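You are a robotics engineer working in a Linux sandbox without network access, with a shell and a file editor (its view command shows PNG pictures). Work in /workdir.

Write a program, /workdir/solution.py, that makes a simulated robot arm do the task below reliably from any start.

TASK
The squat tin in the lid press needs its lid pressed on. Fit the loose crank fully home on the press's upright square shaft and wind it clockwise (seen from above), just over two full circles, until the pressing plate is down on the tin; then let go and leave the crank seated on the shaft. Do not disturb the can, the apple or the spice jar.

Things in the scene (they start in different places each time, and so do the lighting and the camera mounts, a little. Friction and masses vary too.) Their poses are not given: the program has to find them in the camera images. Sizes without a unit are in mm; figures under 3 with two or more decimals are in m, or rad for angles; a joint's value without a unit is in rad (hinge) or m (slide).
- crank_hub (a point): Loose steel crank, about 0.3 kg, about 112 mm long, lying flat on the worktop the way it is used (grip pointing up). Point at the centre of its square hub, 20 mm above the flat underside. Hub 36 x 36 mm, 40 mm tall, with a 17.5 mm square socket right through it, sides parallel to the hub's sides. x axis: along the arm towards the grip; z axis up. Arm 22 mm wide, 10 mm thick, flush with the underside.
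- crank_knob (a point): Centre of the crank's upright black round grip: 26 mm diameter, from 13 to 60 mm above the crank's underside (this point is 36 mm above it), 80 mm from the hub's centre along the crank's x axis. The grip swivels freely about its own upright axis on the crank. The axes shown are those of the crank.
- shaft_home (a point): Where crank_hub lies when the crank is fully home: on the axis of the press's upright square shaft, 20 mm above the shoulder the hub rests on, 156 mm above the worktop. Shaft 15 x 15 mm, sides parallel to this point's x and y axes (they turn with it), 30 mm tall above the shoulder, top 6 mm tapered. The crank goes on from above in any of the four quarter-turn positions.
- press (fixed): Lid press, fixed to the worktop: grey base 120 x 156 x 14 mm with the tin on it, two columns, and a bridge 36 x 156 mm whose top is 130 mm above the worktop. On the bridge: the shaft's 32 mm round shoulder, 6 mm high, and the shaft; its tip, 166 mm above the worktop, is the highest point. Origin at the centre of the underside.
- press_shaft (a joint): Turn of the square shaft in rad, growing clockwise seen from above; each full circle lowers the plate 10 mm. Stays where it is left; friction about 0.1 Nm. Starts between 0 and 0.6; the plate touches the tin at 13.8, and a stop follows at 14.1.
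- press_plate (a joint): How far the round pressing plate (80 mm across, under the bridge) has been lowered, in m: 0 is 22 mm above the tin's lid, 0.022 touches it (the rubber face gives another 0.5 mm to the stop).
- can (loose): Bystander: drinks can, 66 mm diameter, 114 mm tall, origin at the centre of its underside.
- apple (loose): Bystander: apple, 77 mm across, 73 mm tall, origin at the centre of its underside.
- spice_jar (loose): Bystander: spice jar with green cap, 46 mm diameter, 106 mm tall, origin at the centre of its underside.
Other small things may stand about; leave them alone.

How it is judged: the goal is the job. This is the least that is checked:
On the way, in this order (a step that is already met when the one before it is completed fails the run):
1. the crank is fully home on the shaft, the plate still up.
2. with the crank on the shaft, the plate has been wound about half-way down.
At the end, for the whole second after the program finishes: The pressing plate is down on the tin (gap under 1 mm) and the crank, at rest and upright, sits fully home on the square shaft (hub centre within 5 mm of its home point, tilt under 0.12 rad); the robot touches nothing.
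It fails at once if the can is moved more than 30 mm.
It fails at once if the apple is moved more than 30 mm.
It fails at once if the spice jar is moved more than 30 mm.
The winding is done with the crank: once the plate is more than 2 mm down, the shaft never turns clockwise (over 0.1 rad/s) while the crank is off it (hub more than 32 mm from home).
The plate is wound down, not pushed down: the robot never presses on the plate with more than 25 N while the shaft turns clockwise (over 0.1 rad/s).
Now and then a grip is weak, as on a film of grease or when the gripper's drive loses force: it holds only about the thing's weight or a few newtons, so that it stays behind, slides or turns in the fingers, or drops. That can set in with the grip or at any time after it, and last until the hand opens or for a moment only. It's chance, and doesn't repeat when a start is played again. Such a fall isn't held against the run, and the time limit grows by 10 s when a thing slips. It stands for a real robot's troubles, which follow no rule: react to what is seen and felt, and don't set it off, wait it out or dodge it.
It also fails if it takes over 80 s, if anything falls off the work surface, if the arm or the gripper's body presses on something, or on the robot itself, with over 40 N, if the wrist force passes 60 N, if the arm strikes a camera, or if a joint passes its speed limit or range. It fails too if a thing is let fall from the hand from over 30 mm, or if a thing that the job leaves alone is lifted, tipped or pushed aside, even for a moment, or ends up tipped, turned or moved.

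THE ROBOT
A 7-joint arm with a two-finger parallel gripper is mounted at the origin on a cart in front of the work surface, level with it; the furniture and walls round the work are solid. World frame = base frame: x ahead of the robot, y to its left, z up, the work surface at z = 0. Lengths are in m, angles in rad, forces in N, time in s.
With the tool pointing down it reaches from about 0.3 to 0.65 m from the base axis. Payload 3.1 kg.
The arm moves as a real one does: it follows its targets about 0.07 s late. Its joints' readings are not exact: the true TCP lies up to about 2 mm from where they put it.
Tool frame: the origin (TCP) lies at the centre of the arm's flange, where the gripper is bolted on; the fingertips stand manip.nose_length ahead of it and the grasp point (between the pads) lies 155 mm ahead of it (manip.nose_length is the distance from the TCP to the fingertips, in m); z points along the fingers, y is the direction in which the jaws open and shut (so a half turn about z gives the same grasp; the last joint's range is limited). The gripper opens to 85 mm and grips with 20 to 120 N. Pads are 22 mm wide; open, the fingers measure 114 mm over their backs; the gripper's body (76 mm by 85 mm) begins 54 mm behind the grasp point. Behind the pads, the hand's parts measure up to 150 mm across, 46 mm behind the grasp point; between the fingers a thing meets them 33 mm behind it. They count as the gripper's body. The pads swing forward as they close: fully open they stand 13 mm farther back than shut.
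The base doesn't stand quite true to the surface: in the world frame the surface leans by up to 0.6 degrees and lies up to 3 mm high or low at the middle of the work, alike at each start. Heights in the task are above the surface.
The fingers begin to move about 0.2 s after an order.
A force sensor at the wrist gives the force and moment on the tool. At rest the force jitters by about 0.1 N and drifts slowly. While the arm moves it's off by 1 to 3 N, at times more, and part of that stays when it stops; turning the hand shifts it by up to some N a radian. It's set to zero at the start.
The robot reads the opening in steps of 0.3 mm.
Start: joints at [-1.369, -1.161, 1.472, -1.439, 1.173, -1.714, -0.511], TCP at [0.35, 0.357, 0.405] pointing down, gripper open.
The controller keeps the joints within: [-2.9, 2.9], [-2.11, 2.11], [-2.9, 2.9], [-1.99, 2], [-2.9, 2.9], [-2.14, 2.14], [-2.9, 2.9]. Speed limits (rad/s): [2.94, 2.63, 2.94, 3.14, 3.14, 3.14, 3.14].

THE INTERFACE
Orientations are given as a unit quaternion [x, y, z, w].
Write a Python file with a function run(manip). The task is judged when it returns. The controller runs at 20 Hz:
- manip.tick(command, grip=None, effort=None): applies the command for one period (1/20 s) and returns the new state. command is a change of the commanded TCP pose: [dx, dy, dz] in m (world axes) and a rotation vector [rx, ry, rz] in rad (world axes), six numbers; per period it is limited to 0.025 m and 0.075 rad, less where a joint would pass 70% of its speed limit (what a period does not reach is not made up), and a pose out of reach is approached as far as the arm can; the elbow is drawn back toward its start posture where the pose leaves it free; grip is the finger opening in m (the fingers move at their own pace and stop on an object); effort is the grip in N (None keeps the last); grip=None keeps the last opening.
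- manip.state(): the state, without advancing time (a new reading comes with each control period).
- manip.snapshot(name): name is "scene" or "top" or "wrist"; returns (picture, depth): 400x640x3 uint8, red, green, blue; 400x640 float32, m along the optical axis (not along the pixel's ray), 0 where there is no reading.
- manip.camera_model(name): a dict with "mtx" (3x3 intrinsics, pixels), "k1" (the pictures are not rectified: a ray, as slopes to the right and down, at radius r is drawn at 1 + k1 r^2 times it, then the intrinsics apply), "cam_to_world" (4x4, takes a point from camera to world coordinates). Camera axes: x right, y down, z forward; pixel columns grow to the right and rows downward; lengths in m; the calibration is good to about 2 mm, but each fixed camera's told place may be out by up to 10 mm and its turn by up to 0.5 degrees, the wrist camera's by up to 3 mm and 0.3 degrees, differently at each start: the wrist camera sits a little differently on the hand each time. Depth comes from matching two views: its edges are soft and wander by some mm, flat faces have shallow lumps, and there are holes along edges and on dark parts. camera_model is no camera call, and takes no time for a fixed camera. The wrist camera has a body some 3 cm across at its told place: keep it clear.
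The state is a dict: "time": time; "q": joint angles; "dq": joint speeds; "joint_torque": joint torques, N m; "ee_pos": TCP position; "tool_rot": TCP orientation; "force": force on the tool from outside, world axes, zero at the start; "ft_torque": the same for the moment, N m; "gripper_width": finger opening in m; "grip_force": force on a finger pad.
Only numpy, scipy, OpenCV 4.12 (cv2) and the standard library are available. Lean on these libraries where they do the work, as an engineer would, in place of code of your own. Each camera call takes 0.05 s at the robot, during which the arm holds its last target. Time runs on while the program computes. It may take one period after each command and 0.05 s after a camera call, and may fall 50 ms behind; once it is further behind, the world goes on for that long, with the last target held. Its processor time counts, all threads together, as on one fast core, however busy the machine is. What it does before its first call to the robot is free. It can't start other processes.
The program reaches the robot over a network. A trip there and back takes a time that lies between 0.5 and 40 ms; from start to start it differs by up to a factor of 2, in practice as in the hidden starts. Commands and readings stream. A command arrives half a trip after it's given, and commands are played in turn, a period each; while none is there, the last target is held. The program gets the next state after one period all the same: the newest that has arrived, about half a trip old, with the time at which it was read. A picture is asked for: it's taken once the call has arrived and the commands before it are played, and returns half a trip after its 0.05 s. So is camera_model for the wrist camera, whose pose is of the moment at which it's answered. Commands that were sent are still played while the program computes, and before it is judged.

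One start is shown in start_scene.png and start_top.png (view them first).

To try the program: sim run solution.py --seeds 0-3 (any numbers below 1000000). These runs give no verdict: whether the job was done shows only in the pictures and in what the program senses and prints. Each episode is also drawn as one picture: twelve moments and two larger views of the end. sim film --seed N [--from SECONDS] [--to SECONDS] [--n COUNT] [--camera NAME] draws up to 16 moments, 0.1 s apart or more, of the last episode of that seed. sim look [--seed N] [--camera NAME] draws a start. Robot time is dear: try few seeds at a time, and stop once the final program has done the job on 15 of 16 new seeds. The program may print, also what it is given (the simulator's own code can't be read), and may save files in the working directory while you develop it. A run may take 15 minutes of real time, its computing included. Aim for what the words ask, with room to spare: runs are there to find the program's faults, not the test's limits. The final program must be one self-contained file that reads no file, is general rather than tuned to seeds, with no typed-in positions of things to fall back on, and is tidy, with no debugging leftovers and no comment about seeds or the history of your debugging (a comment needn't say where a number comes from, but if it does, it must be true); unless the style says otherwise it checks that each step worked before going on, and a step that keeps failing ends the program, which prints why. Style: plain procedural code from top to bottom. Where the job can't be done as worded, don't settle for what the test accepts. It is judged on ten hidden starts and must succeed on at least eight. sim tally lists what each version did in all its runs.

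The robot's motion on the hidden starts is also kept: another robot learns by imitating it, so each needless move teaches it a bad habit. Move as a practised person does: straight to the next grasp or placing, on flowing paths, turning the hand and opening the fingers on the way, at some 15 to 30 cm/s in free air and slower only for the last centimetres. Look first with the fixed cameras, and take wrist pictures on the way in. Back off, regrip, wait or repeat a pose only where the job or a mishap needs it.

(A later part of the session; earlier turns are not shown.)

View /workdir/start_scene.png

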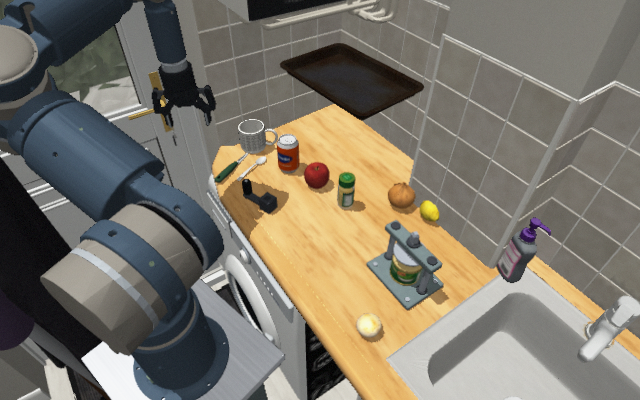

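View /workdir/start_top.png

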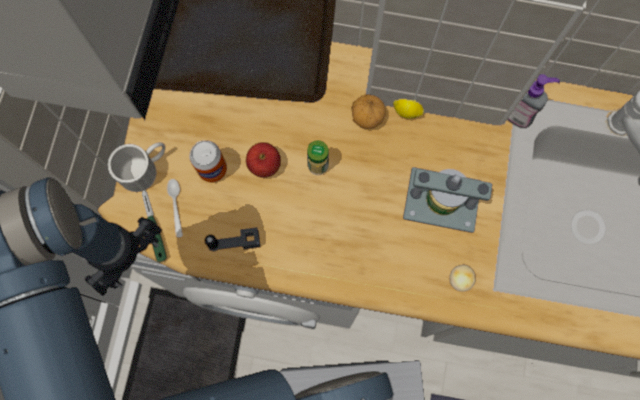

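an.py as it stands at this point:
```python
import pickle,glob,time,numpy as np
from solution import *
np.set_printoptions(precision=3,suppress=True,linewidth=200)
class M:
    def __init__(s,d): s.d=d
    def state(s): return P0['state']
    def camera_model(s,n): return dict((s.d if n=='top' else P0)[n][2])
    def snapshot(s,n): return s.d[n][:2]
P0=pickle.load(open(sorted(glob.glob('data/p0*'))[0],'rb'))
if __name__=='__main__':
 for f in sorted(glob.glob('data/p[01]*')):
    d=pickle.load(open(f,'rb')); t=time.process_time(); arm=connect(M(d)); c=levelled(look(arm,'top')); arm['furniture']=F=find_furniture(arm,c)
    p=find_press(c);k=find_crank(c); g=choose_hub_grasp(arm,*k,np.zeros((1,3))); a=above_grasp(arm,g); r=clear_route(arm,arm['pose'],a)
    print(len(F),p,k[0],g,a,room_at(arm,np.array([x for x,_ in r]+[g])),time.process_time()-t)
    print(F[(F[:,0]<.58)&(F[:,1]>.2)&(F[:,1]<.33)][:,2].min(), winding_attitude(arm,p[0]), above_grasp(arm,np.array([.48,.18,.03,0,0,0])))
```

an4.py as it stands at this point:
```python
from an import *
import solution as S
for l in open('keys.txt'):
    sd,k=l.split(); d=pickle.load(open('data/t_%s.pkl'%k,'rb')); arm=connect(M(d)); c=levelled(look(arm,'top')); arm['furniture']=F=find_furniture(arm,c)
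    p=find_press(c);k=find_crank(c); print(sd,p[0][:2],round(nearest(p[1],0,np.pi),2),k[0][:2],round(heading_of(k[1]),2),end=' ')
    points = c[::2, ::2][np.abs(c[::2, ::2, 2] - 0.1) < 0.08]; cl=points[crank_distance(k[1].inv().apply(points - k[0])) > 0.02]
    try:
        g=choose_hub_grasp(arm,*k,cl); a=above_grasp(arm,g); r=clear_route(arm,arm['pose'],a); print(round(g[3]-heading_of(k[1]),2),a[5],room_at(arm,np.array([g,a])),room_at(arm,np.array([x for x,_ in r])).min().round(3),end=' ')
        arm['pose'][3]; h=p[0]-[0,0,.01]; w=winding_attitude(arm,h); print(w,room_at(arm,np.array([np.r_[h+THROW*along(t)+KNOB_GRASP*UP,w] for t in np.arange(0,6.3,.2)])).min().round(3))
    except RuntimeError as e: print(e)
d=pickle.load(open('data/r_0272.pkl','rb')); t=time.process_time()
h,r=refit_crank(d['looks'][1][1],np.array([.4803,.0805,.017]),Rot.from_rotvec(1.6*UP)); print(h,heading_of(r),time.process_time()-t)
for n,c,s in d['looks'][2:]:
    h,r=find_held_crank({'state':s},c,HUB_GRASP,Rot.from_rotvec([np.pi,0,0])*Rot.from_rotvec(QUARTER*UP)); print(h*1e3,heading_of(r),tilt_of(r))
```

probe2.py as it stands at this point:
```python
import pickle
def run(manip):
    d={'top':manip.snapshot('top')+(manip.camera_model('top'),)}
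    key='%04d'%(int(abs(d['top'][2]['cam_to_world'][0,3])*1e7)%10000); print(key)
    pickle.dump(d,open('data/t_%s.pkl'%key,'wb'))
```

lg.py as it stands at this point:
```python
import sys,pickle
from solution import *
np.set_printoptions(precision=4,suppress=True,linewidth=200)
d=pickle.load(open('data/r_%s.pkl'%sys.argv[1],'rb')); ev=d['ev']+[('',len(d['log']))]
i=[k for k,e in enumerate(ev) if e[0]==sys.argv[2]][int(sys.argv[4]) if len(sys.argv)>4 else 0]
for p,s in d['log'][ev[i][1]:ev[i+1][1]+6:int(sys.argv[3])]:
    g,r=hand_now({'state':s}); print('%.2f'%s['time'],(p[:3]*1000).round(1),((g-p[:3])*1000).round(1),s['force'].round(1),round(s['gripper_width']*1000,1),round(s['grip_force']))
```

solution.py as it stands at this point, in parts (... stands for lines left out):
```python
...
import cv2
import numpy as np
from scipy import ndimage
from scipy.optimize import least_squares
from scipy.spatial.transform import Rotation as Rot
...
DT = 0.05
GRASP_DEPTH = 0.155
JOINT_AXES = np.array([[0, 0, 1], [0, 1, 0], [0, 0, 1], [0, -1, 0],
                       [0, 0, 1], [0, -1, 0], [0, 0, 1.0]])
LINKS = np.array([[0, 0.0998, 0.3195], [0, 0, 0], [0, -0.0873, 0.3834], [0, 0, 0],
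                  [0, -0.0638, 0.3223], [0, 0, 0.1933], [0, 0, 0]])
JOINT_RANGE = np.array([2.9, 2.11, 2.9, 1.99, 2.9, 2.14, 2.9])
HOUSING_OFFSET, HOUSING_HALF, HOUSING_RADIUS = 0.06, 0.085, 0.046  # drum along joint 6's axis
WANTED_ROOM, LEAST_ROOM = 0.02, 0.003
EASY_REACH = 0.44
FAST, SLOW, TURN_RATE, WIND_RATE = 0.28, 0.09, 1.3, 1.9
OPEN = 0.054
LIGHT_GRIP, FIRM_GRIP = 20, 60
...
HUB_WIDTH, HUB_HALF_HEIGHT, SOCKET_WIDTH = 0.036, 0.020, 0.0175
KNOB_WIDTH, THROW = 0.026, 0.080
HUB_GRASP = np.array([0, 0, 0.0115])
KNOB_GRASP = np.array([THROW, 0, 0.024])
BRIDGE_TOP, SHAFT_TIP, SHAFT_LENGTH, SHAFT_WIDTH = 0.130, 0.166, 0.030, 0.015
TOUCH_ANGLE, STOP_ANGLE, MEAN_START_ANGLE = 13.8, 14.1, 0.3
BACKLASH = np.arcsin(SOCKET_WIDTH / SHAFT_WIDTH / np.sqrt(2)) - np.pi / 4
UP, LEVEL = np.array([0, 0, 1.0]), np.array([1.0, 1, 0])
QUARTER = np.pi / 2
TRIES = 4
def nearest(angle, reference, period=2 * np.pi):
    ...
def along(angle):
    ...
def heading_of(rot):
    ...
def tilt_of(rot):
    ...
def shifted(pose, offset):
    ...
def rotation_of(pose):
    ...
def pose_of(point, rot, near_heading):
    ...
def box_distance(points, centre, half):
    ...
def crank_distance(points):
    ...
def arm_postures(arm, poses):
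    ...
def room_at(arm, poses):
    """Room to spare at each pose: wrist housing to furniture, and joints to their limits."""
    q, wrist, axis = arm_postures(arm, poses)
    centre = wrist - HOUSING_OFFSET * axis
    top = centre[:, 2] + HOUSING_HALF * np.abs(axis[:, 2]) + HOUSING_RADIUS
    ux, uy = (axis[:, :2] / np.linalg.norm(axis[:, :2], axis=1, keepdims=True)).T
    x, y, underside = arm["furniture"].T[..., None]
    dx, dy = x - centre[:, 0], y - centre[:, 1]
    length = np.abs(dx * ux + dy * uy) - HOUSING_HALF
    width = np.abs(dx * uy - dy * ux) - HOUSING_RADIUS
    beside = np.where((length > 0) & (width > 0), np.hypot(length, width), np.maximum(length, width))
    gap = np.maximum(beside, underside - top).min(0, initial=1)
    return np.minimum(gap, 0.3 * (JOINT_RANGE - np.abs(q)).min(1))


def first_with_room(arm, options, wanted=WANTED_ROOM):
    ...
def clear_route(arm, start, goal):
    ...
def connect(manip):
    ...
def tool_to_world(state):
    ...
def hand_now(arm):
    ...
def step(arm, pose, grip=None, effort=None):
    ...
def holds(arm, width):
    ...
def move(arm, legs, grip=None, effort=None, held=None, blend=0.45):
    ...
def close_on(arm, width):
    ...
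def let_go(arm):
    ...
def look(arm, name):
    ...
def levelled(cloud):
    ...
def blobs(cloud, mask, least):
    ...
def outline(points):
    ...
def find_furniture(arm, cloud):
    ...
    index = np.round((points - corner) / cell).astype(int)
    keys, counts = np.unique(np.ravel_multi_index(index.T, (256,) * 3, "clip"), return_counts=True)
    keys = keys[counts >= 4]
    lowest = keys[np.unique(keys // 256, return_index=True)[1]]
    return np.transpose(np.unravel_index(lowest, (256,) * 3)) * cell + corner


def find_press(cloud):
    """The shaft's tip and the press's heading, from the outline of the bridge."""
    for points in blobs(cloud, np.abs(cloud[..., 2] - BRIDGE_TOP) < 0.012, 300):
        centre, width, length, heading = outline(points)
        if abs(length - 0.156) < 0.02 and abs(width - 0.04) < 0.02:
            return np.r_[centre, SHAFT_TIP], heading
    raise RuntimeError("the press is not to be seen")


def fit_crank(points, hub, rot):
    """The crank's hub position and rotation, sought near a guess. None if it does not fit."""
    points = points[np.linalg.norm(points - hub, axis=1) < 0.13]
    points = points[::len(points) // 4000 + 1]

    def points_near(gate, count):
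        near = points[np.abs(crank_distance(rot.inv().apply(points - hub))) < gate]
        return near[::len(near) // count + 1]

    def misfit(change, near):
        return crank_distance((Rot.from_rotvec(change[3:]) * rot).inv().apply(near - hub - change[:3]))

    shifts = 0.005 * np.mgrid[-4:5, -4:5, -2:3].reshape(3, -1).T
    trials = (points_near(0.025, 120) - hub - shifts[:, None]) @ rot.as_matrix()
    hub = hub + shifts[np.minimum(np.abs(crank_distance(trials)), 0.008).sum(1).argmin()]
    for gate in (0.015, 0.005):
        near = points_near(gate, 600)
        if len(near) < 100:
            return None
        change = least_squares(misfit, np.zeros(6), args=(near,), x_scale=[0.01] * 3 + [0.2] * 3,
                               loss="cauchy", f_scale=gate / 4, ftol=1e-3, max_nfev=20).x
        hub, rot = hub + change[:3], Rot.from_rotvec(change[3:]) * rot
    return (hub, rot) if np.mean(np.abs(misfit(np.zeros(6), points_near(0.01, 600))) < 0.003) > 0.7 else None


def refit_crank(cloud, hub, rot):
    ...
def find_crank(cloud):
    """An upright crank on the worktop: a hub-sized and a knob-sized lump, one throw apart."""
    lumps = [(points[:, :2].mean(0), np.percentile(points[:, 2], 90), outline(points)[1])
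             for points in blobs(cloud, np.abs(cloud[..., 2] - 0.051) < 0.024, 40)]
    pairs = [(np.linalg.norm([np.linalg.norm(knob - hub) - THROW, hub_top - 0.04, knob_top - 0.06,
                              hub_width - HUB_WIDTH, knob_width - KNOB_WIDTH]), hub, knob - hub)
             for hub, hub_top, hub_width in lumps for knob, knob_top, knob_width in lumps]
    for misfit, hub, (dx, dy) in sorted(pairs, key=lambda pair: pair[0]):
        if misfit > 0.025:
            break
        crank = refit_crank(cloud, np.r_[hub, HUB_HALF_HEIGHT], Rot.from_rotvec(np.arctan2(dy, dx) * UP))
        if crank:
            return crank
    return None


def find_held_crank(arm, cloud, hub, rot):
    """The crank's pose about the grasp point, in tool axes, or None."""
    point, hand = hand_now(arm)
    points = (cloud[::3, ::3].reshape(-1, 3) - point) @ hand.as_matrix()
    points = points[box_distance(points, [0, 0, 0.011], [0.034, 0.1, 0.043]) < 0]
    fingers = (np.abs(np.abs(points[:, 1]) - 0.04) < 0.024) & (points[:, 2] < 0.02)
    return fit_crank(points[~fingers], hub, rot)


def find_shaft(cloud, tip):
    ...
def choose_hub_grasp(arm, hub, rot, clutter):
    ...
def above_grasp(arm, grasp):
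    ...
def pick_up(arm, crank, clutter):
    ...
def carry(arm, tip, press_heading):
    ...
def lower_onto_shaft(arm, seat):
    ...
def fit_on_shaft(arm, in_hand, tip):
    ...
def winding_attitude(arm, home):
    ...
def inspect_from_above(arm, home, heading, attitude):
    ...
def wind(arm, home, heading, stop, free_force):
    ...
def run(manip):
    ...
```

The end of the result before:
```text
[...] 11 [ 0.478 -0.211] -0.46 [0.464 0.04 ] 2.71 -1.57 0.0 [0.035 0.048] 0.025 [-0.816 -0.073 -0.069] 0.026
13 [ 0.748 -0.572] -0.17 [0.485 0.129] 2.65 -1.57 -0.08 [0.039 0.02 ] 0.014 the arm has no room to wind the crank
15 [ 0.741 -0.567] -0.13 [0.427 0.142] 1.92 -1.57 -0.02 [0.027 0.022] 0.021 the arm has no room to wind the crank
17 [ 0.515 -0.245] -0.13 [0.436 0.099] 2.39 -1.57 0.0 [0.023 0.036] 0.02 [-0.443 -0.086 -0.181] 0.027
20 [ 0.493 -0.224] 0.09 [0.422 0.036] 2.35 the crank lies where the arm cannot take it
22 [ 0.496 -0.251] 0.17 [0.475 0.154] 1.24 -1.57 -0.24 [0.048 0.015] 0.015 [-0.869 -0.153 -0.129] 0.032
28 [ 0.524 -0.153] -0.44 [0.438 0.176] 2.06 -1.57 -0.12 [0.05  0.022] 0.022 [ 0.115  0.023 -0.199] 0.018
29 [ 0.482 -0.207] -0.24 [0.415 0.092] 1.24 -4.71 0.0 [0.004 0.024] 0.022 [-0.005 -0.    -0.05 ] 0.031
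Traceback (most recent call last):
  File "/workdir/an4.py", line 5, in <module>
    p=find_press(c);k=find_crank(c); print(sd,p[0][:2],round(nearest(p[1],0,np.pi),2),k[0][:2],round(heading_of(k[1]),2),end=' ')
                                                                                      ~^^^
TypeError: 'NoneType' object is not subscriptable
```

```bash
cd /workdir; cat > ed.py <<'E'
s=open('solution.py').read()
def sub(a,b,new):
    global s
    i=s.index(a); j=s.index(b,i) if b else len(s); s=s[:i]+new+s[j:]; open('solution.py','w').write(s)
def rep(a,b):
    global s
    assert a in s,a
    s=s.replace(a,b); open('solution.py','w').write(s)
E
python3 - <<'E'
from ed import *
sub("def find_press","def fit_crank",'''def find_press(cloud):
    """The shaft's tip and the press's heading: a flat bridge with a peak at its middle."""
    peaks = cloud[np.abs(cloud[..., 2] - SHAFT_TIP) < 0.016]
    for points in blobs(cloud, np.abs(cloud[..., 2] - BRIDGE_TOP) < 0.012, 500):
        centre, width, length, heading = outline(points)
        apart = np.linalg.norm(peaks[:, :2] - centre, axis=1)
        peaked = np.sum(apart < 0.02) > 5 + np.sum(apart < 0.07) / 2
        if peaked and abs(length - 0.156) < 0.02 and abs(width - 0.04) < 0.02:
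            return np.r_[centre, SHAFT_TIP], heading
    raise RuntimeError("the press is not to be seen")


''')
rep('''    return np.minimum(gap, 0.3 * (JOINT_RANGE - np.abs(q)).min(1))''','''    # A posture slightly past a limit is poor but usable: the controller swings the elbow instead.
    spare = (JOINT_RANGE - np.abs(q)).min(1)
    return np.minimum(gap, np.interp(spare, [-0.2, 0, 0.06, 1], [0, 0.008, 0.03, 0.3]))''')
E
cat > an5.py <<'E'
from an import *
k=dict(l.split() for l in open('keys.txt'))['31']
d=pickle.load(open('data/t_%s.pkl'%k,'rb')); arm=connect(M(d)); cloud=levelled(look(arm,'top'))
for points in blobs(cloud, np.abs(cloud[..., 2] - 0.051) < 0.024, 40): print(points[:, :2].mean(0), np.percentile(points[:, 2], 90), outline(points)[1:3],len(points))
E
python3 an5.py
```

```text
[ 0.881 -0.082] 0.07025067 (0.026265811175107956, 0.09056682139635086) 415
[ 0.719 -0.629] 0.07101547 (0.14531996846199036, 0.22394299507141113) 1232
[ 0.691 -0.217] 0.068685755 (0.09903234243392944, 0.4166076183319092) 2649
[0.624 0.444] 0.07073593 (0.125508651137352, 0.20282530784606934) 1808
[0.59  0.025] 0.06769938 (0.07494208216667175, 0.07654963433742523) 906
[0.584 0.243] 0.069825545 (0.0751028060913086, 0.096871517598629) 309
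[0.58  0.136] 0.06915659 (0.034630995243787766, 0.05110877379775047) 160
[ 0.518 -0.25 ] 0.06886417 (0.0565398670732975, 0.16241596639156342) 478
[0.433 0.041] 0.03898713 (0.03671274706721306, 0.03747263923287392) 197
[ 0.316 -0.256] 0.04339511 (0.05100841820240021, 0.051725488156080246) 486
[0.359 0.069] 0.06362592 (0.02672111801803112, 0.03046395443379879) 138
```

```bash
cd /workdir; python3 - <<'E'
from ed import *
sub("    for misfit, hub, (dx","def find_held",'''    misfit, hub, (dx, dy) = min(pairs, key=lambda pair: pair[0], default=(1, None, (0, 0)))
    if misfit > 0.025:
        return None
    return np.r_[hub, HUB_HALF_HEIGHT], Rot.from_rotvec(np.arctan2(dy, dx) * UP)


def find_clutter(cloud, hub, rot):
    """Points of everything but the crank that stands up from the worktop."""
    points = cloud[::2, ::2][np.abs(cloud[::2, ::2, 2] - 0.1) < 0.085]
    return points[crank_distance(rot.inv().apply(points - hub)) > 0.02]


''')
E
python3 an4.py; cat solution.py devtail.py > dev.py; sim run dev.py --seeds 52,20,9
```

```text
7 [ 0.516 -0.163] -0.29 [0.476 0.032] 2.49 -1.57 0.0 [0.033 0.042] 0.024 [ 0.094  0.019 -0.199] 0.026
9 [ 0.534 -0.234] 0.34 [0.488 0.162] 1.28 -1.57 -0.24 [0.046 0.022] 0.022 [-0.413 -0.08  -0.183] 0.033
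10 [ 0.531 -0.245] -0.3 [0.427 0.138] 1.89 -1.57 -0.02 [0.037 0.022] 0.021 [-0.432 -0.105 -0.227] 0.036
11 [ 0.478 -0.211] -0.46 [0.464 0.04 ] 2.73 -1.57 0.0 [0.035 0.048] 0.025 [-0.016 -0.002 -0.1  ] 0.036
13 [ 0.534 -0.163] -0.22 [0.484 0.127] 2.67 -1.57 -0.08 [0.038 0.022] 0.018 [ 0.103  0.026 -0.249] 0.027
15 [ 0.514 -0.167] -0.43 [0.426 0.141] 1.93 -1.57 -0.02 [0.038 0.023] 0.022 [ 0.086  0.017 -0.199] 0.024
17 [ 0.515 -0.245] -0.13 [0.434 0.1  ] 2.39 -1.57 0.0 [0.033 0.045] 0.023 [-0.043 -0.011 -0.25 ] 0.033
20 [ 0.493 -0.224] 0.09 [0.422 0.035] 2.36 -4.71 0.0 [0.01  0.033] 0.026 [-0.027 -0.003 -0.1  ] 0.033
22 [ 0.496 -0.251] 0.17 [0.473 0.153] 1.27 -1.57 -0.24 [0.046 0.018] 0.018 [-0.469 -0.068 -0.134] 0.03
28 [ 0.524 -0.153] -0.44 [0.437 0.176] 2.09 -1.57 -0.12 [0.054 0.023] 0.023 [ 0.115  0.023 -0.199] 0.025
29 [ 0.482 -0.207] -0.24 [0.415 0.092] 1.22 -1.57 0.0 [0.011 0.031] 0.024 [-0.005 -0.    -0.05 ] 0.031
31 [ 0.538 -0.261] 0.04 [0.433 0.041] 2.78 -1.57 0.0 [0.018 0.03 ] 0.03 [-0.452 -0.109 -0.225] 0.035
32 [ 0.49  -0.185] -0.21 [0.478 0.194] 2.57 -1.57 -0.16 [0.054 0.02 ] 0.02 [ 0.04   0.002 -0.05 ] 0.031
35 [ 0.497 -0.215] 0.47 [0.417 0.101] 2.54 -1.57 0.0 [0.011 0.027] 0.027 [-0.009 -0.001 -0.1  ] 0.033
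42 [ 0.52  -0.224] 0.17 [0.48  0.138] 1.41 -1.57 -0.18 [0.046 0.021] 0.021 [-0.007 -0.001 -0.2  ] 0.038
46 [ 0.532 -0.267] 0.14 [0.43  0.119] 2.05 -1.57 0.0 [0.034 0.032] 0.021 [-0.465 -0.112 -0.223] 0.033
51 [ 0.526 -0.229] -0.27 [0.428 0.157] 1.88 -1.57 -0.08 [0.045 0.021] 0.021 [-0.01  -0.002 -0.2  ] 0.029
54 [ 0.5   -0.215] 0.03 [0.455 0.122] 2.7 -1.57 -0.02 [0.054 0.022] 0.019 [-0.006 -0.001 -0.1  ] 0.041
[0.475 0.09  0.015] 1.585353000681003 0.03300035000000001
[-0.302  0.956 10.881] -1.5798066818806618 3.120049019752597
[-0.212  0.511 10.906] -1.583041559881322 3.1279597224840234
[-0.372  0.676 10.966] -1.5814712360933005 3.1337494774503236
[-0.339  0.786 10.96 ] -1.5804021023738313 3.130409214827796
seed 52: ran (21.02 s, 0.17 s of it while the program computed)
  peaks (forces smoothed over 0.04 s; joint_speed as a share of its limit): {'wrist_N': 31.02, 'joint_speed': 0.34}
  printed:
    0.10 find_press ([ 0.5162 -0.2099  0.166 ], 2.6631)
    0.10 find_crank ([0.4806 0.0802 0.02  ], R(h1.633 t0.000))
        room 0 8 0.047
        room 0 20 0.039
    0.10 above_grasp [0.4806 0.0802 0.1065 0.0617 0.     0.    ]
        room 6 9 0.02
    2.04 refit_crank ([0.4749 0.0902 0.0155], R(h1.587 t0.011))
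    3.30 close_on True
        room 0 9 0.023
    5.15 carry True
    5.33 find_shaft ([ 0.5088 -0.1978  0.1612], 0.7835)
    5.33 find_held_crank ([-0.0004  0.0008  0.0109], R(h-1.571 t3.136))
        room 0 4 0.068
    7.63 lower_onto_shaft 0.0006
        room 11 27 0.037
    7.63 winding_attitude [ 0.0292  0.0044 -0.1499]
    9.42 refit_crank ([ 0.5091 -0.1992  0.1514], R(h0.779 t0.070))
    10.57 close_on True
    18.52 wind -13.0490
    19.65 refit_crank ([ 0.5092 -0.2012  0.152 ], R(h-0.426 t0.035))
    start 0.30876623099351397 cmd 13.956565266101942 seen 13.899935566898064
    key 0272 qmin [-2.773  -1.8848 -1.7136 -1.2357]
    peakF [('above_grasp', 2), ('refit_crank', 2), ('close_on', 16), ('carry', 24), ('find_held_crank', 5), ('lower_onto_shaft', 4), ('winding_attitude', 18), ('refit_crank', 1), ('close_on', 2), ('wind', 32)]
seed 20: ran (23.48 s, 0.17 s of it while the program computed)
  peaks (forces smoothed over 0.04 s; joint_speed as a share of its limit): {'wrist_N': 48.76, 'joint_speed': 0.46}
  printed:
    0.12 find_press ([ 0.494 -0.225  0.166], 0.0711)
    0.12 find_crank ([0.4203 0.0347 0.02  ], R(h2.341 t0.000))
        room 2 8 0.008
        room 0 20 0.032
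    0.12 above_grasp [ 0.4203  0.0347  0.1065 -2.3715  0.      0.    ]
        room 0 9 0.027
    3.23 refit_crank ([0.4244 0.0484 0.0193], R(h2.298 t0.008))
    4.47 close_on True
        room 4 9 0.021
    6.38 carry True
    6.57 find_shaft ([ 0.4936 -0.2117  0.165 ], 2.9131)
    6.57 find_held_crank ([-0.0006  0.0019  0.0113], R(h1.567 t3.137))
        room 0 4 0.065
    9.22 lower_onto_shaft 0.0029
        room 7 27 0.033
    9.22 winding_attitude [-0.4051 -0.0394 -0.0919]
    11.41 refit_crank ([ 0.4924 -0.214   0.1561], R(h2.920 t0.075))
    12.56 close_on True
    20.96 wind -11.0291
    22.11 refit_crank ([ 0.4932 -0.2134  0.1551], R(h1.800 t0.064))
    start 0.2995859318866043 cmd 14.056984752275184 seen 13.794696807610194
    key 4438 qmin [-2.7734 -1.9643 -1.752  -0.802 ]
    peakF [('above_grasp', 2), ('refit_crank', 2), ('close_on', 19), ('carry', 50), ('find_held_crank', 4), ('lower_onto_shaft', 21), ('winding_attitude', 20), ('refit_crank', 2), ('close_on', 1), ('wind', 32)]
seed 9: stopped at 20.87 s: the program stopped with an error, or used up its computing time (20.87 s, 0.12 s of it while the program computed)
  peaks (forces smoothed over 0.04 s; joint_speed as a share of its limit): {'wrist_N': 39.58, 'joint_speed': 0.4}
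  printed:
    Traceback (most recent call last):
      File "/workdir/dev.py", line 594, in run
        try: _run(manip)
             ~~~~^^^^^^^
      File "/workdir/dev.py", line 564, in run
        hub, rot = inspect_from_above(arm, home, heading, attitude)
        ^^^^^^^^
    TypeError: cannot unpack non-iterable NoneType object
    0.12 find_press ([ 0.5336 -0.2314  0.166 ], 0.3200)
    0.12 find_crank ([0.4878 0.1633 0.02  ], R(h1.253 t0.000))
        room 0 8 0.054
        room 12 20 0.021
    0.12 above_grasp [ 0.4878  0.1633  0.1065 -0.3177  0.     -0.24  ]
        room 0 9 0.021
    1.77 refit_crank ([0.4733 0.1585 0.0186], R(h1.240 t0.004))
    3.23 close_on True
        room 8 9 0.019
    5.53 carry True
    5.72 find_shaft ([ 0.521  -0.2328  0.1634], 1.4496)
    5.72 find_held_crank ([-0.0002  0.0026  0.0111], R(h-1.575 t3.141))
        room 0 4 0.049
    8.32 lower_onto_shaft 0.0009
        room 10 27 0.036
    8.32 winding_attitude [-0.4202 -0.0612 -0.1369]
    10.46 refit_crank ([ 0.5239 -0.2363  0.1554], R(h-0.136 t0.084))
    11.61 close_on True
    19.71 wind -13.8573
    20.86 refit_crank ([ 0.5299 -0.2335  0.1553], R(h-1.317 t0.038))
    key 4337 qmin [-2.8416 -1.9638 -1.7136 -0.7463]
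    peakF [('above_grasp', 2), ('refit_crank', 2), ('close_on', 6), ('carry', 6), ('find_held_crank', 5), ('lower_onto_shaft', 29), ('winding_attitude', 40), ('refit_crank', 2), ('close_on', 1), ('wind', 26)]
seed 9 drawn, picture: /workdir/pics/film_39_9.png
seed 20 drawn, picture: /workdir/pics/film_39_20.png
seed 52 drawn, picture: /workdir/pics/film_39_52.png
3 run
```

```bash
cd /workdir; python3 lg.py 4438 close_on 1; echo;python3 lg.py 4438 carry 1 | sed -n 7,12p; echo; python3 lg.py 4337 lower_onto_shaft 1;echo;  python3 lg.py 4438 lower_onto_shaft 2; echo; python3 lg.py 4438 wind 1 | tail -24; echo; python3 lg.py 4337 wind 1 | tail -18;  python3 lg.py 4337 wind 5; python3 - <<'E'
import pickle
from solution import *
np.set_printoptions(precision=4,suppress=True,linewidth=200)
for k in ('4337','4438','0272','4918'):
    d=pickle.load(open('data/r_%s.pkl'%k,'rb'))
    for n,c,s in d['looks'][2:]:
        g,r=hand_now({'state':s}); o=[]
        for p in blobs(c,abs(c[...,2]-.13)<.007,1500): o.append((outline(p),np.median(p[:,2])))
        print(k,g,[(a[0],round(a[1],4),round(a[2],4),round(float(a[3]),3),round(float(z),4)) for a,z in o],s['dq'])
E
```

```text
4.12 [424.4  48.4  30.8] [-0.3 -2.7 -0. ] [ 0.5 -1.1 -0.1] 54.1 0
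4.17 [424.4  48.4  30.8] [-0.2 -2.1 -0.1] [ 0.1 -1.1 -0.1] 54.1 0
4.22 [424.4  48.4  30.8] [-0.2 -1.8 -0.1] [ 0.4 -0.8  0. ] 54.1 0
4.28 [424.4  48.4  30.8] [-0.2 -1.5 -0.1] [ 0.2 -0.9 -0.1] 54.1 0
4.33 [424.4  48.4  30.8] [-0.2 -1.3 -0.1] [ 0.4 -0.9 -0.1] 53.5 0
4.38 [424.4  48.4  30.8] [-0.2 -1.1 -0.1] [ 0.2 -0.9  0. ] 47.0 0
4.42 [424.4  48.4  30.8] [-0.2 -1.  -0.1] [ 0.2 -0.9  0.1] 39.4 0
4.47 [424.4  48.4  30.8] [-0.2 -1.1 -0.1] [-2.4 -2.1 18.3] 35.7 21
4.53 [424.4  48.4  30.8] [-0.2 -1.  -0.1] [-3.6 -1.6 49.4] 35.1 56
4.58 [424.4  48.4  31.2] [-0.2 -1.  -0.5] [-2.9 -2.8 49.4] 35.1 56
4.62 [424.4  48.4  32.2] [-0.2 -1.  -1.5] [-3.  -2.9 48.5] 35.1 56
4.67 [424.4  48.1  33.9] [-0.2 -0.8 -3.2] [-2.9 -2.7 48.9] 35.1 56
4.72 [424.6  47.   36.3] [-0.3  0.3 -5.5] [-3.1 -2.9 48.7] 35.1 56
4.78 [424.9  44.1  38.9] [-0.6  3.1 -8. ] [-2.1 -1.5  9.4] 35.1 59

4.83 [425.4  38.9  41.3] [-1.3  8.2 -9.5] [ 0.3 -0.4 -4.1] 35.1 60
4.88 [426.3  31.   43.3] [-2.4 14.3 -9.6] [ 0.4  0.6 -4.1] 35.1 60
4.92 [427.4  21.3  45.6] [-3.7 19.8 -8.9] [-0.2  0.7 -3.3] 35.1 60
4.97 [428.8  11.   49. ] [-4.2 23.6 -9. ] [-0.2  0.9 -3.3] 35.1 60
5.03 [430.3   1.4  54.4] [ -4.2  24.4 -11.5] [ 0.2  0.2 -3.4] 35.1 60
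5.08 [432.   -6.5  62.4] [ -4.6  22.  -16.4] [ 0.4 -0.8 -3.7] 35.1 60

6.47 [ 523.7 -233.1  206. ] [-1.1 -2.2  1.3] [-0.7 -0.2 -4.2] 35.1 65
6.52 [ 523.9 -232.8  204.5] [-1.  -2.6  2.7] [-0.6 -0.  -4.1] 35.1 65
6.57 [ 524.  -232.5  203. ] [-0.6 -3.3  4. ] [-0.5  0.6 -3.8] 35.1 65
6.62 [ 524.  -232.1  201.6] [-0.  -4.2  4.7] [-0.1  0.2 -3.9] 35.1 65
6.67 [ 524.  -231.7  200.1] [ 0.6 -4.4  4.9] [-0.5  0.2 -3.5] 35.1 65
6.72 [ 523.8 -231.3  198.8] [ 0.8 -4.1  4.4] [-0.3 -0.3 -4. ] 35.1 65
6.77 [ 523.7 -231.   197.3] [ 0.5 -3.5  4. ] [-0.5 -0.4 -4. ] 35.1 65
6.82 [ 523.6 -230.8  195.9] [ 0.2 -2.7  3.7] [-0.5  0.2 -3.9] 35.1 65
6.87 [ 523.5 -230.8  194.4] [ 0.1 -1.8  3.5] [-0.7 -0.1 -4. ] 35.1 65
6.92 [ 523.5 -230.9  193. ] [ 0.1 -1.   3.5] [-0.5 -0.1 -4. ] 35.1 65
6.97 [ 523.5 -231.1  191.5] [ 0.2 -0.3  3.5] [-0.6  0.  -3.9] 35.1 65
7.02 [ 523.5 -231.4  190. ] [0.3 0.1 3.5] [-0.6  0.  -3.9] 35.1 65
7.07 [ 523.5 -231.7  188.6] [0.4 0.4 3.5] [-0.4  0.2 -4.2] 35.1 65
7.12 [ 523.4 -232.   187.1] [0.4 0.4 3.5] [-0.5 -1.1 -2.7] 35.1 65
7.17 [ 523.4 -232.3  186. ] [0.3 0.3 3.3] [-0.5 -0.   7.9] 35.1 66
7.22 [ 523.4 -232.5  187.5] [0.4 0.2 0.4] [ 0.1 -1.7 -5.1] 35.1 65
7.27 [ 523.4 -232.6  186. ] [0.3 0.1 0.8] [ 1.8 -2.9 -2.2] 35.1 65
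7.32 [ 523.4 -232.7  185. ] [0.2 0.3 1.5] [ 2.6 -5.2  0.4] 35.1 65
7.37 [ 523.6 -232.9  184.6] [0.2 0.4 1.7] [-1.7 -3.  -2.8] 35.1 65
7.42 [ 523.5 -233.1  183.4] [0.4 0.4 2.5] [-0.6 -1.8 -3.1] 35.1 65
7.47 [ 523.5 -233.2  182.2] [0.4 0.5 3.2] [-0.6 -0.9 -3.2] 35.1 65
7.52 [ 523.5 -233.4  180.9] [0.3 0.5 3.5] [-1.2 -0.9 -3.8] 35.1 65
7.57 [ 523.5 -233.5  179.5] [0.4 0.5 3.6] [-0.5  0.1 -3.9] 35.1 65
7.62 [ 523.5 -233.6  178.1] [0.3 0.4 3.5] [-0.8 -0.  -3.9] 35.1 65
7.67 [ 523.5 -233.7  176.6] [0.2 0.1 3.4] [ 0.7 -0.3 -2.9] 35.1 65
7.72 [ 523.5 -233.7  175.4] [ 0.1 -0.3  3. ] [ 1.4 -0.1 -2.5] 35.1 65
7.77 [ 523.5 -233.7  174.4] [ 0.  -0.6  2.6] [ 2.5  0.2 -2. ] 35.1 65
7.82 [ 523.6 -233.7  173.4] [-0.2 -0.9  2.3] [ 3.5 -0.  -1.4] 35.1 65
7.87 [ 523.8 -233.7  172.6] [-0.3 -0.9  2. ] [ 3.  -0.8 -2. ] 35.1 65
7.92 [ 523.9 -233.7  171.6] [-0.4 -0.7  2.1] [ 1.6 -0.9 -2.6] 35.1 65
7.97 [ 524.  -233.8  170.5] [-0.4 -0.4  2.3] [ 0.3 -0.5 -3.4] 35.1 65
8.02 [ 524.1 -233.7  169.2] [-0.3 -0.3  2.8] [-0.6 -0.1 -4.2] 35.1 65
8.07 [ 524.2 -233.7  167.7] [-0.2 -0.3  3.3] [-0.3 -0.1 -3.7] 35.1 65
8.12 [ 524.2 -233.7  166.5] [-0.  -0.2  3.3] [-0.7 -0.3 -3.8] 35.1 65
8.17 [ 524.3 -233.7  165.7] [ 0.  -0.2  2.7] [-0.7 -0.3 -3.9] 35.1 65
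8.22 [ 524.3 -233.7  165.2] [-0.  -0.2  1.8] [-0.2 -0.2 -4.1] 35.1 65
8.27 [ 524.3 -233.7  164.7] [-0.1 -0.2  1.2] [-0.3 -0.3 -4.2] 35.1 65
8.32 [ 524.3 -233.7  164.2] [-0.2 -0.1  1.2] [-0.4  2.7 28.7] 35.1 69
8.37 [ 524.3 -233.7  164.2] [-0.1 -0.1  1.1] [-4.1  2.  33.2] 35.1 69
8.42 [ 524.3 -233.7  164.2] [-0.1 -0.1  1.1] [-4.5  3.3 36.4] 35.1 70
8.47 [ 524.3 -233.7  164.2] [-0.2 -0.2  1.1] [-4.2  4.1 38.7] 35.1 70
8.52 [ 524.3 -233.7  164.2] [-0.1 -0.1  1.1] [-5.4  3.8 39.2] 35.1 70
8.57 [ 524.3 -233.7  164.2] [-0.1 -0.2  1. ] [-5.9  2.8 24.3] 35.4 37
8.62 [ 524.3 -233.7  164.2] [ 0.2 -0.4  0.7] [-0.5 -0.   0.5] 41.9 0

7.22 [ 495.3 -212.6  207.8] [-0.2 -1.9  2. ] [ 0.2 -1.1 -3.1] 35.1 60
7.32 [ 495.4 -212.   204.8] [-0.4 -3.1  4.8] [ 0.7 -0.3 -3.7] 35.1 60
7.42 [ 495.5 -211.2  201.9] [-1.9 -5.3  6.6] [ 0.5 -0.7 -3.1] 35.1 60
7.52 [ 496.1 -210.   199.2] [-2.4 -5.3  7. ] [ 0.3 -1.  -3.1] 35.1 60
7.62 [ 496.5 -209.5  196.2] [-1.2 -3.   6.2] [ 0.9 -1.  -3.9] 35.1 60
7.72 [ 496.4 -209.7  193.3] [-0.1 -0.9  4.9] [ 0.4 -0.4 -3.4] 35.1 60
7.82 [ 496.1 -210.4  190.3] [0.2 0.3 3.8] [ 0.7 -0.5 -3.1] 35.1 60
7.92 [ 495.8 -211.1  188. ] [0.2 0.3 3. ] [-0.5 -4.3  1.8] 35.1 61
8.02 [ 495.7 -211.4  190.8] [ 0.   0.1 -1.9] [-0.1 -4.  -7. ] 35.1 60
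8.12 [ 495.6 -211.9  187.8] [0.  0.5 0.6] [ -2.6 -13.7  -6.9] 35.1 60
8.22 [ 495.4 -212.7  184.8] [0.4 1.2 3.6] [-5.  -9.7 -1.6] 35.1 60
8.32 [ 495.1 -213.4  183.2] [1.1 1.5 2.9] [-1.6 -8.9  0.9] 35.1 61
8.42 [ 495.  -214.   182.3] [0.8 2.1 1.5] [-0.8 -7.9 -0.1] 35.1 61
8.52 [ 494.8 -214.6  180.9] [1.  2.6 1.8] [-1.7 -7.3 -0.5] 35.1 60
8.62 [ 494.6 -215.1  179.2] [1.4 3.  2.3] [-1.2 -7.2 -0.6] 35.1 60
8.72 [ 494.5 -215.6  177.7] [1.6 3.5 2.3] [-0.7 -5.9 -0.8] 35.1 60
8.82 [ 494.4 -216.1  175.9] [1.7 3.8 2.4] [-0.7 -5.5 -1.1] 35.1 60
8.92 [ 494.3 -216.4  174.1] [1.9 4.1 2.4] [-0.4 -3.4 -1.9] 35.1 60
9.02 [ 493.9 -217.4  171.5] [1.9 4.2 2.9] [ 0.4 -0.6 -3.5] 35.1 60
9.12 [ 493.4 -218.7  168.6] [1.7 3.7 3.6] [ 4.1 10.1  2.8] 35.1 61
9.22 [ 493.7 -217.9  168.9] [1.  2.8 0.2] [ 6.1 18.6  6.2] 35.1 61
9.32 [ 493.7 -217.9  168.9] [ 0.8  2.8 -0.7] [ 6.8 18.   5.8] 35.1 61
9.42 [ 493.7 -217.9  168.9] [ 0.8  2.8 -0.7] [ 6.1 17.5  5.8] 35.1 61
9.52 [ 493.7 -217.9  168.9] [ 1.   2.  -0.7] [ 0.6 -0.7  0.2] 41.9 0

20.86 [ 495.7 -136.4  180. ] [-3.3  3.1  1.3] [-8.1 -5.7 -1.9] 25.0 23
20.91 [ 496.5 -136.5  180. ] [-3.3  3.3  1.2] [-8.9 -5.8 -1.6] 25.0 23
20.96 [ 493.5 -136.3  180. ] [0.3 3.1 1.2] [-8.9 -5.  -1.3] 25.0 23
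21.01 [ 493.5 -136.3  180. ] [0.9 3.  1. ] [-8.5 -1.8 -0. ] 25.0 23
21.06 [ 493.5 -136.3  180. ] [1.  2.9 1. ] [-8.9  0.4  0.3] 25.0 23
21.11 [ 493.5 -136.3  180. ] [0.9 2.9 1. ] [-8.2  2.3  1.1] 25.0 23
21.16 [ 493.5 -136.3  180. ] [0.7 2.8 0.9] [-7.9  4.   1.6] 25.0 23
21.21 [ 493.5 -136.3  180. ] [0.8 2.8 1. ] [-7.8  4.   0.9] 25.7 6
21.26 [ 493.5 -136.3  180. ] [1.3 2.1 1. ] [ 0.6 -0.1 -0.3] 32.2 0
21.31 [ 493.5 -136.3  180. ] [1.7 1.6 1. ] [ 0.6 -0.2  0.5] 39.4 0
21.36 [ 493.5 -136.3  180.3] [1.6 1.3 0.3] [ 0.1 -0.2  0.1] 47.0 0
21.41 [ 493.5 -136.3  181.9] [ 1.2  1.2 -2. ] [ 0.2 -0.3 -0. ] 53.5 0
21.46 [ 493.5 -136.3  185.7] [ 0.8  1.2 -6.2] [ 0.2 -0.1 -0.6] 53.8 0
21.51 [ 493.5 -136.3  191.9] [  0.9   1.4 -12.2] [ 0.7  0.4 -0.6] 54.1 0
21.56 [ 493.5 -136.3  200.3] [  0.3   0.8 -19.1] [ 1.2 -0.2 -1.4] 54.1 0
21.61 [ 493.7 -136.   209.4] [ -1.4   0.9 -24.3] [ 0.1 -0.1 -1.7] 54.1 0
21.66 [ 494.1 -135.3  217.6] [ -2.2   1.3 -24.8] [-0.3 -0.1 -2.3] 54.1 0
21.71 [ 494.7 -134.3  223.6] [ -1.5   0.4 -20.3] [ 0.3 -0.  -1. ] 54.1 0
21.76 [ 495.4 -133.2  227.1] [ -0.4  -0.6 -13.2] [ 0.6 -0.5  0.7] 54.1 0
21.81 [ 496.  -132.3  228.6] [ 0.3 -1.  -6. ] [ 0.6 -0.4  0.8] 54.1 0
21.86 [ 496.2 -131.9  229. ] [ 1.  -0.8 -0.7] [0.9 0.1 1.7] 54.1 0
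21.91 [ 496.3 -131.7  229. ] [ 1.4 -0.4  1.8] [ 0.2 -0.5  1. ] 54.1 0
21.96 [ 496.3 -131.7  229. ] [ 1.2 -0.1  2.2] [ 0.6 -0.4 -0.2] 54.1 0
22.01 [ 496.3 -131.7  229. ] [ 1.  -0.2  2.2] [ 0.6 -0.7 -0.2] 54.1 0

19.91 [ 544.7 -314.7  176.6] [ 0.3  2.8 -1.5] [8.  2.8 6. ] 25.0 24
19.96 [ 544.7 -314.7  176.6] [ 0.3  2.7 -1.5] [6.7 1.6 3.5] 25.7 8
20.01 [ 544.7 -314.7  176.6] [-0.1  2.4 -1.5] [-0.2 -0.8  0.4] 32.2 0
20.06 [ 544.7 -314.7  176.6] [-0.6  2.1 -1.5] [-0.2 -0.6 -0.1] 39.8 0
20.11 [ 544.7 -314.7  176.9] [-0.8  1.9 -1.8] [-0.3 -0.4 -0.2] 47.0 0
20.16 [ 544.7 -314.7  178.5] [-1.1  1.4 -3.4] [-0.3 -0.4 -0.3] 53.5 0
20.21 [ 544.7 -314.7  182.3] [-1.1  0.8 -6.9] [-0.2 -0.5 -0.3] 53.8 0
20.26 [ 544.7 -314.7  188.5] [ -0.7   0.3 -12. ] [-0.3 -0.5 -1. ] 54.1 0
20.31 [ 544.7 -314.7  196.9] [ -0.1  -0.1 -18. ] [-0.1 -1.1 -1. ] 54.1 0
20.36 [ 544.7 -314.6  206.2] [ -0.3   0.6 -22.7] [-0.5  0.3 -1.8] 54.1 0
20.41 [ 544.5 -313.9  214.7] [ -0.2   0.2 -23.3] [ 0.5  1.  -0.9] 54.1 0
20.46 [ 544.1 -312.9  221.1] [  0.6  -1.1 -19.5] [ 0.8 -0.7  0.1] 54.1 0
20.51 [ 543.7 -311.6  225.1] [  1.5  -2.5 -12.7] [ 0.7 -1.5  0.4] 54.1 0
20.56 [ 543.4 -310.5  226.9] [ 2.2 -3.2 -5.2] [-0.5 -0.7  1. ] 54.1 0
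20.61 [ 543.2 -309.9  227.4] [ 2.  -3.4  0.8] [0.6 0.1 0.8] 54.1 0
20.66 [ 543.1 -309.7  227.4] [ 1.1 -3.8  4. ] [-0.5 -0.5  1. ] 54.1 0
20.71 [ 543.1 -309.7  227.4] [ 0.6 -3.8  4.7] [-0.5 -0.6  0.3] 54.1 0
20.76 [ 543.1 -309.7  227.4] [ 0.4 -3.7  4.7] [-0.4 -0.5 -0.1] 54.1 0
11.66 [ 603.6 -247.6  173.9] [ 1.6  0.7 -3.3] [-2.8 -0.  -1.1] 25.0 23
11.91 [ 597.  -260.7  176.5] [ 5.5 10.8 -2.6] [ 1.4  0.6 -4. ] 25.0 22
12.16 [ 578.4 -289.   177.1] [13.7 15.3  2. ] [-3.7  3.4 -8.7] 25.0 22
12.41 [ 547.  -309.5  177.2] [15.6  7.4  1.4] [  9.1 -13.7   2.6] 25.0 22
12.66 [ 509.8 -313.6  177.3] [13.7 -1.1 -1.6] [1.2 9.5 1.7] 25.0 23
12.91 [ 475.1 -298.1  177.3] [12.  -8.6 -1.6] [ 7.6 12.7  0.4] 25.0 23
13.16 [ 451.7 -268.1  177.3] [  6.  -14.4  -0.9] [16.3 10.3 -5.1] 25.0 23
13.41 [ 444.5 -230.8  177. ] [  0.  -19.9   2. ] [ 8.  -0.7 -9.5] 25.0 21
13.66 [ 453.9 -194.3  176.7] [ -7.8 -18.9   2.9] [-0.3 -2.1 -6. ] 25.0 22
13.91 [ 479.  -166.2  176.6] [-16.  -14.4   1.5] [ 3.8 -6.8 -2.6] 25.0 22
14.16 [ 514.1 -152.4  176.6] [-19.2  -7.4   3.4] [-3.1  1.  -6.7] 25.0 21
14.41 [ 551.6 -157.3  176. ] [-17.9   2.7   4.9] [ -3.8 -17.  -15. ] 25.0 22
14.66 [ 583.  -178.8  175.4] [-14.2  10.3   5.1] [ -8.   -7.9 -13.6] 25.0 23
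14.91 [ 601.1 -212.   174.9] [-7.4 15.   5.4] [-12.   -4.8 -11.4] 25.0 22
15.16 [ 601.7 -249.8  174.5] [ 1.2 17.1  5.1] [-14.6   0.4  -8.8] 25.0 22
15.41 [ 585.6 -284.1  174.3] [ 9.3 16.2  2.7] [14.  -5.5  4.3] 25.0 22
15.66 [ 556.7 -307.8  174.6] [15.6 10.  -0.6] [ 7.6 -7.7 13.2] 25.0 24
15.91 [ 520.2 -316.   175.3] [16.1  1.6 -2.7] [ 1.5 -2.2 18.2] 25.0 29
16.16 [ 484.1 -304.7  176.1] [14.3 -7.  -3. ] [ 3.7  6.4 15.8] 25.0 32
16.41 [ 456.9 -278.4  176.6] [  9.3 -13.6  -2.4] [3.8 2.5 8. ] 25.0 29
16.66 [ 444.8 -242.7  176.7] [  1.8 -18.7  -1.1] [ 8.6  1.1 -1.1] 25.0 24
16.91 [ 450.2 -205.4  176.6] [ -6.5 -19.7   1.9] [-8.4 -1.3 -3. ] 25.0 22
17.16 [ 471.  -174.5  176.6] [-15.2 -15.8   0.8] [-5.3  1.1  2.2] 25.0 22
17.41 [ 503.8 -156.4  176.7] [-19.6  -8.9   1.8] [-11.8  16.3   3.4] 25.0 23
17.66 [ 541.1 -155.4  176.6] [-18.    0.7   4.2] [ -2.2 -10.7 -12.8] 25.0 22
17.91 [ 574.7 -172.8  176. ] [-14.7   9.1   4.3] [ -3.1  -1.1 -12.4] 25.0 24
18.16 [ 596.8 -203.3  175.5] [-8.3 14.7  4.5] [ -7.6  -2.5 -11.4] 25.0 23
18.41 [ 601.9 -240.7  175.2] [ 0.3 17.8  4.2] [-8.  -0.2 -7.2] 25.0 22
18.66 [ 590.4 -276.2  175.1] [ 8.  17.2  2.4] [17.9 -4.9  5.7] 25.0 22
18.91 [ 571.1 -299.1  175.4] [10.4  9.8 -0.4] [ 9.2 -6.2  8.4] 25.0 23
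19.16 [ 554.  -309.4  175.7] [ 7.7  4.8 -0.4] [ 5.1 -9.8  7.6] 25.0 23
19.41 [ 545.5 -313.3  176.1] [ 3.8  3.2 -1.4] [  9.8 -12.   11.7] 25.0 24
19.66 [ 541.8 -315.4  176.6] [ 4.2  4.2 -1.7] [ 12.1 -10.4  11. ] 25.0 24
19.91 [ 544.7 -314.7  176.6] [ 0.3  2.8 -1.5] [8.  2.8 6. ] 25.0 24
20.16 [ 544.7 -314.7  178.5] [-1.1  1.4 -3.4] [-0.3 -0.4 -0.3] 53.5 0
20.41 [ 544.5 -313.9  214.7] [ -0.2   0.2 -23.3] [ 0.5  1.  -0.9] 54.1 0
20.66 [ 543.1 -309.7  227.4] [ 1.1 -3.8  4. ] [-0.5 -0.5  1. ] 54.1 0
4337 [ 0.5313 -0.1835  0.2217] [(array([ 0.7012, -0.1845]), 0.0136, 0.2213, 2.814, 0.1302), (array([ 0.5196, -0.2279]), 0.0356, 0.1414, 0.27, 0.1275)] [ 0.0025 -0.0355  0.0314 -0.0009  0.0016 -0.002   0.0136]
4337 [ 0.5995 -0.2432  0.227 ] [(array([ 0.5387, -0.2621]), 0.0304, 0.0553, 1.241, 0.1283), (array([ 0.5329, -0.2035]), 0.0366, 0.0639, 1.156, 0.1286)] [-0.0009  0.0096  0.0012  0.0055 -0.0044  0.0105 -0.0063]
4337 [ 0.5435 -0.3131  0.232 ] [(array([ 0.6761, -0.2853]), 0.004, 0.2427, 2.881, 0.1302)] [ 0.0188 -0.002   0.001  -0.0187  0.0043 -0.0013  0.0013]
4438 [ 0.5049 -0.1758  0.2175] [(array([ 0.4941, -0.2258]), 0.0361, 0.1252, 0.011, 0.129), (array([ 0.7092, -0.1607]), 0.0074, 0.1429, 2.845, 0.1292)] [-0.0001  0.0087  0.0004  0.0058 -0.0128  0.0053 -0.0002]
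4438 [ 0.4156 -0.1968  0.2321] [(array([ 0.4945, -0.2631]), 0.0357, 0.0588, 0.003, 0.129), (array([ 0.4933, -0.1657]), 0.0357, 0.0583, 0.019, 0.1297)] [ 0.0004 -0.0425 -0.0396  0.0057  0.0622 -0.0015 -0.0409]
4438 [ 0.497  -0.1322  0.2312] [(array([ 0.4961, -0.2075]), 0.0373, 0.1699, 3.122, 0.1285)] [-0.0016  0.0037  0.0012 -0.0016 -0.0067  0.0003  0.0035]
0272 [ 0.4803 -0.1748  0.2191] [(array([ 0.5093, -0.1978]), 0.0347, 0.1521, 2.646, 0.1254)] [-0.004   0.0032  0.0106  0.0057  0.0103 -0.0061  0.002 ]
0272 [ 0.5652 -0.1432  0.2276] [(array([ 0.6812, -0.2563]), 0.0034, 0.1071, 2.89, 0.1298), (array([ 0.5266, -0.1556]), 0.0232, 0.0665, 2.603, 0.1252)] [ 0.0023  0.0006 -0.0012 -0.0183  0.0282  0.0027 -0.0154]
0272 [ 0.5811 -0.2367  0.2298] [(array([ 0.6765, -0.2788]), 0.0038, 0.2542, 2.877, 0.1302), (array([ 0.5375, -0.1528]), 0.0392, 0.0434, 2.714, 0.1262), (array([ 0.4964, -0.2365]), 0.044, 0.0759, 2.317, 0.1256)] [ 0.0025 -0.0028 -0.001   0.0009 -0.0069  0.002   0.0028]
4918 [ 0.4487 -0.1501  0.2197] [(array([ 0.5046, -0.1538]), 0.036, 0.1557, 0.444, 0.1286)] [ 0.0045 -0.0019  0.0009  0.0043  0.0453  0.0023 -0.0241]
4918 [ 0.4848 -0.0758  0.2321] [(array([ 0.5058, -0.1467]), 0.0358, 0.1679, 0.383, 0.1274)] [ 0.0008 -0.0292 -0.0014 -0.0005  0.0063  0.0131  0.0067]
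4918 [ 0.58   -0.1246  0.2308] [(array([ 0.6934, -0.2147]), 0.0041, 0.1517, 2.877, 0.1299), (array([ 0.5232, -0.1727]), 0.0244, 0.0533, 2.25, 0.1278), (array([ 0.495 , -0.1217]), 0.0471, 0.0511, 0.673, 0.1286)] [ 0.0019  0.0039 -0.0008  0.0012 -0.0136  0.0007  0.0059]
```

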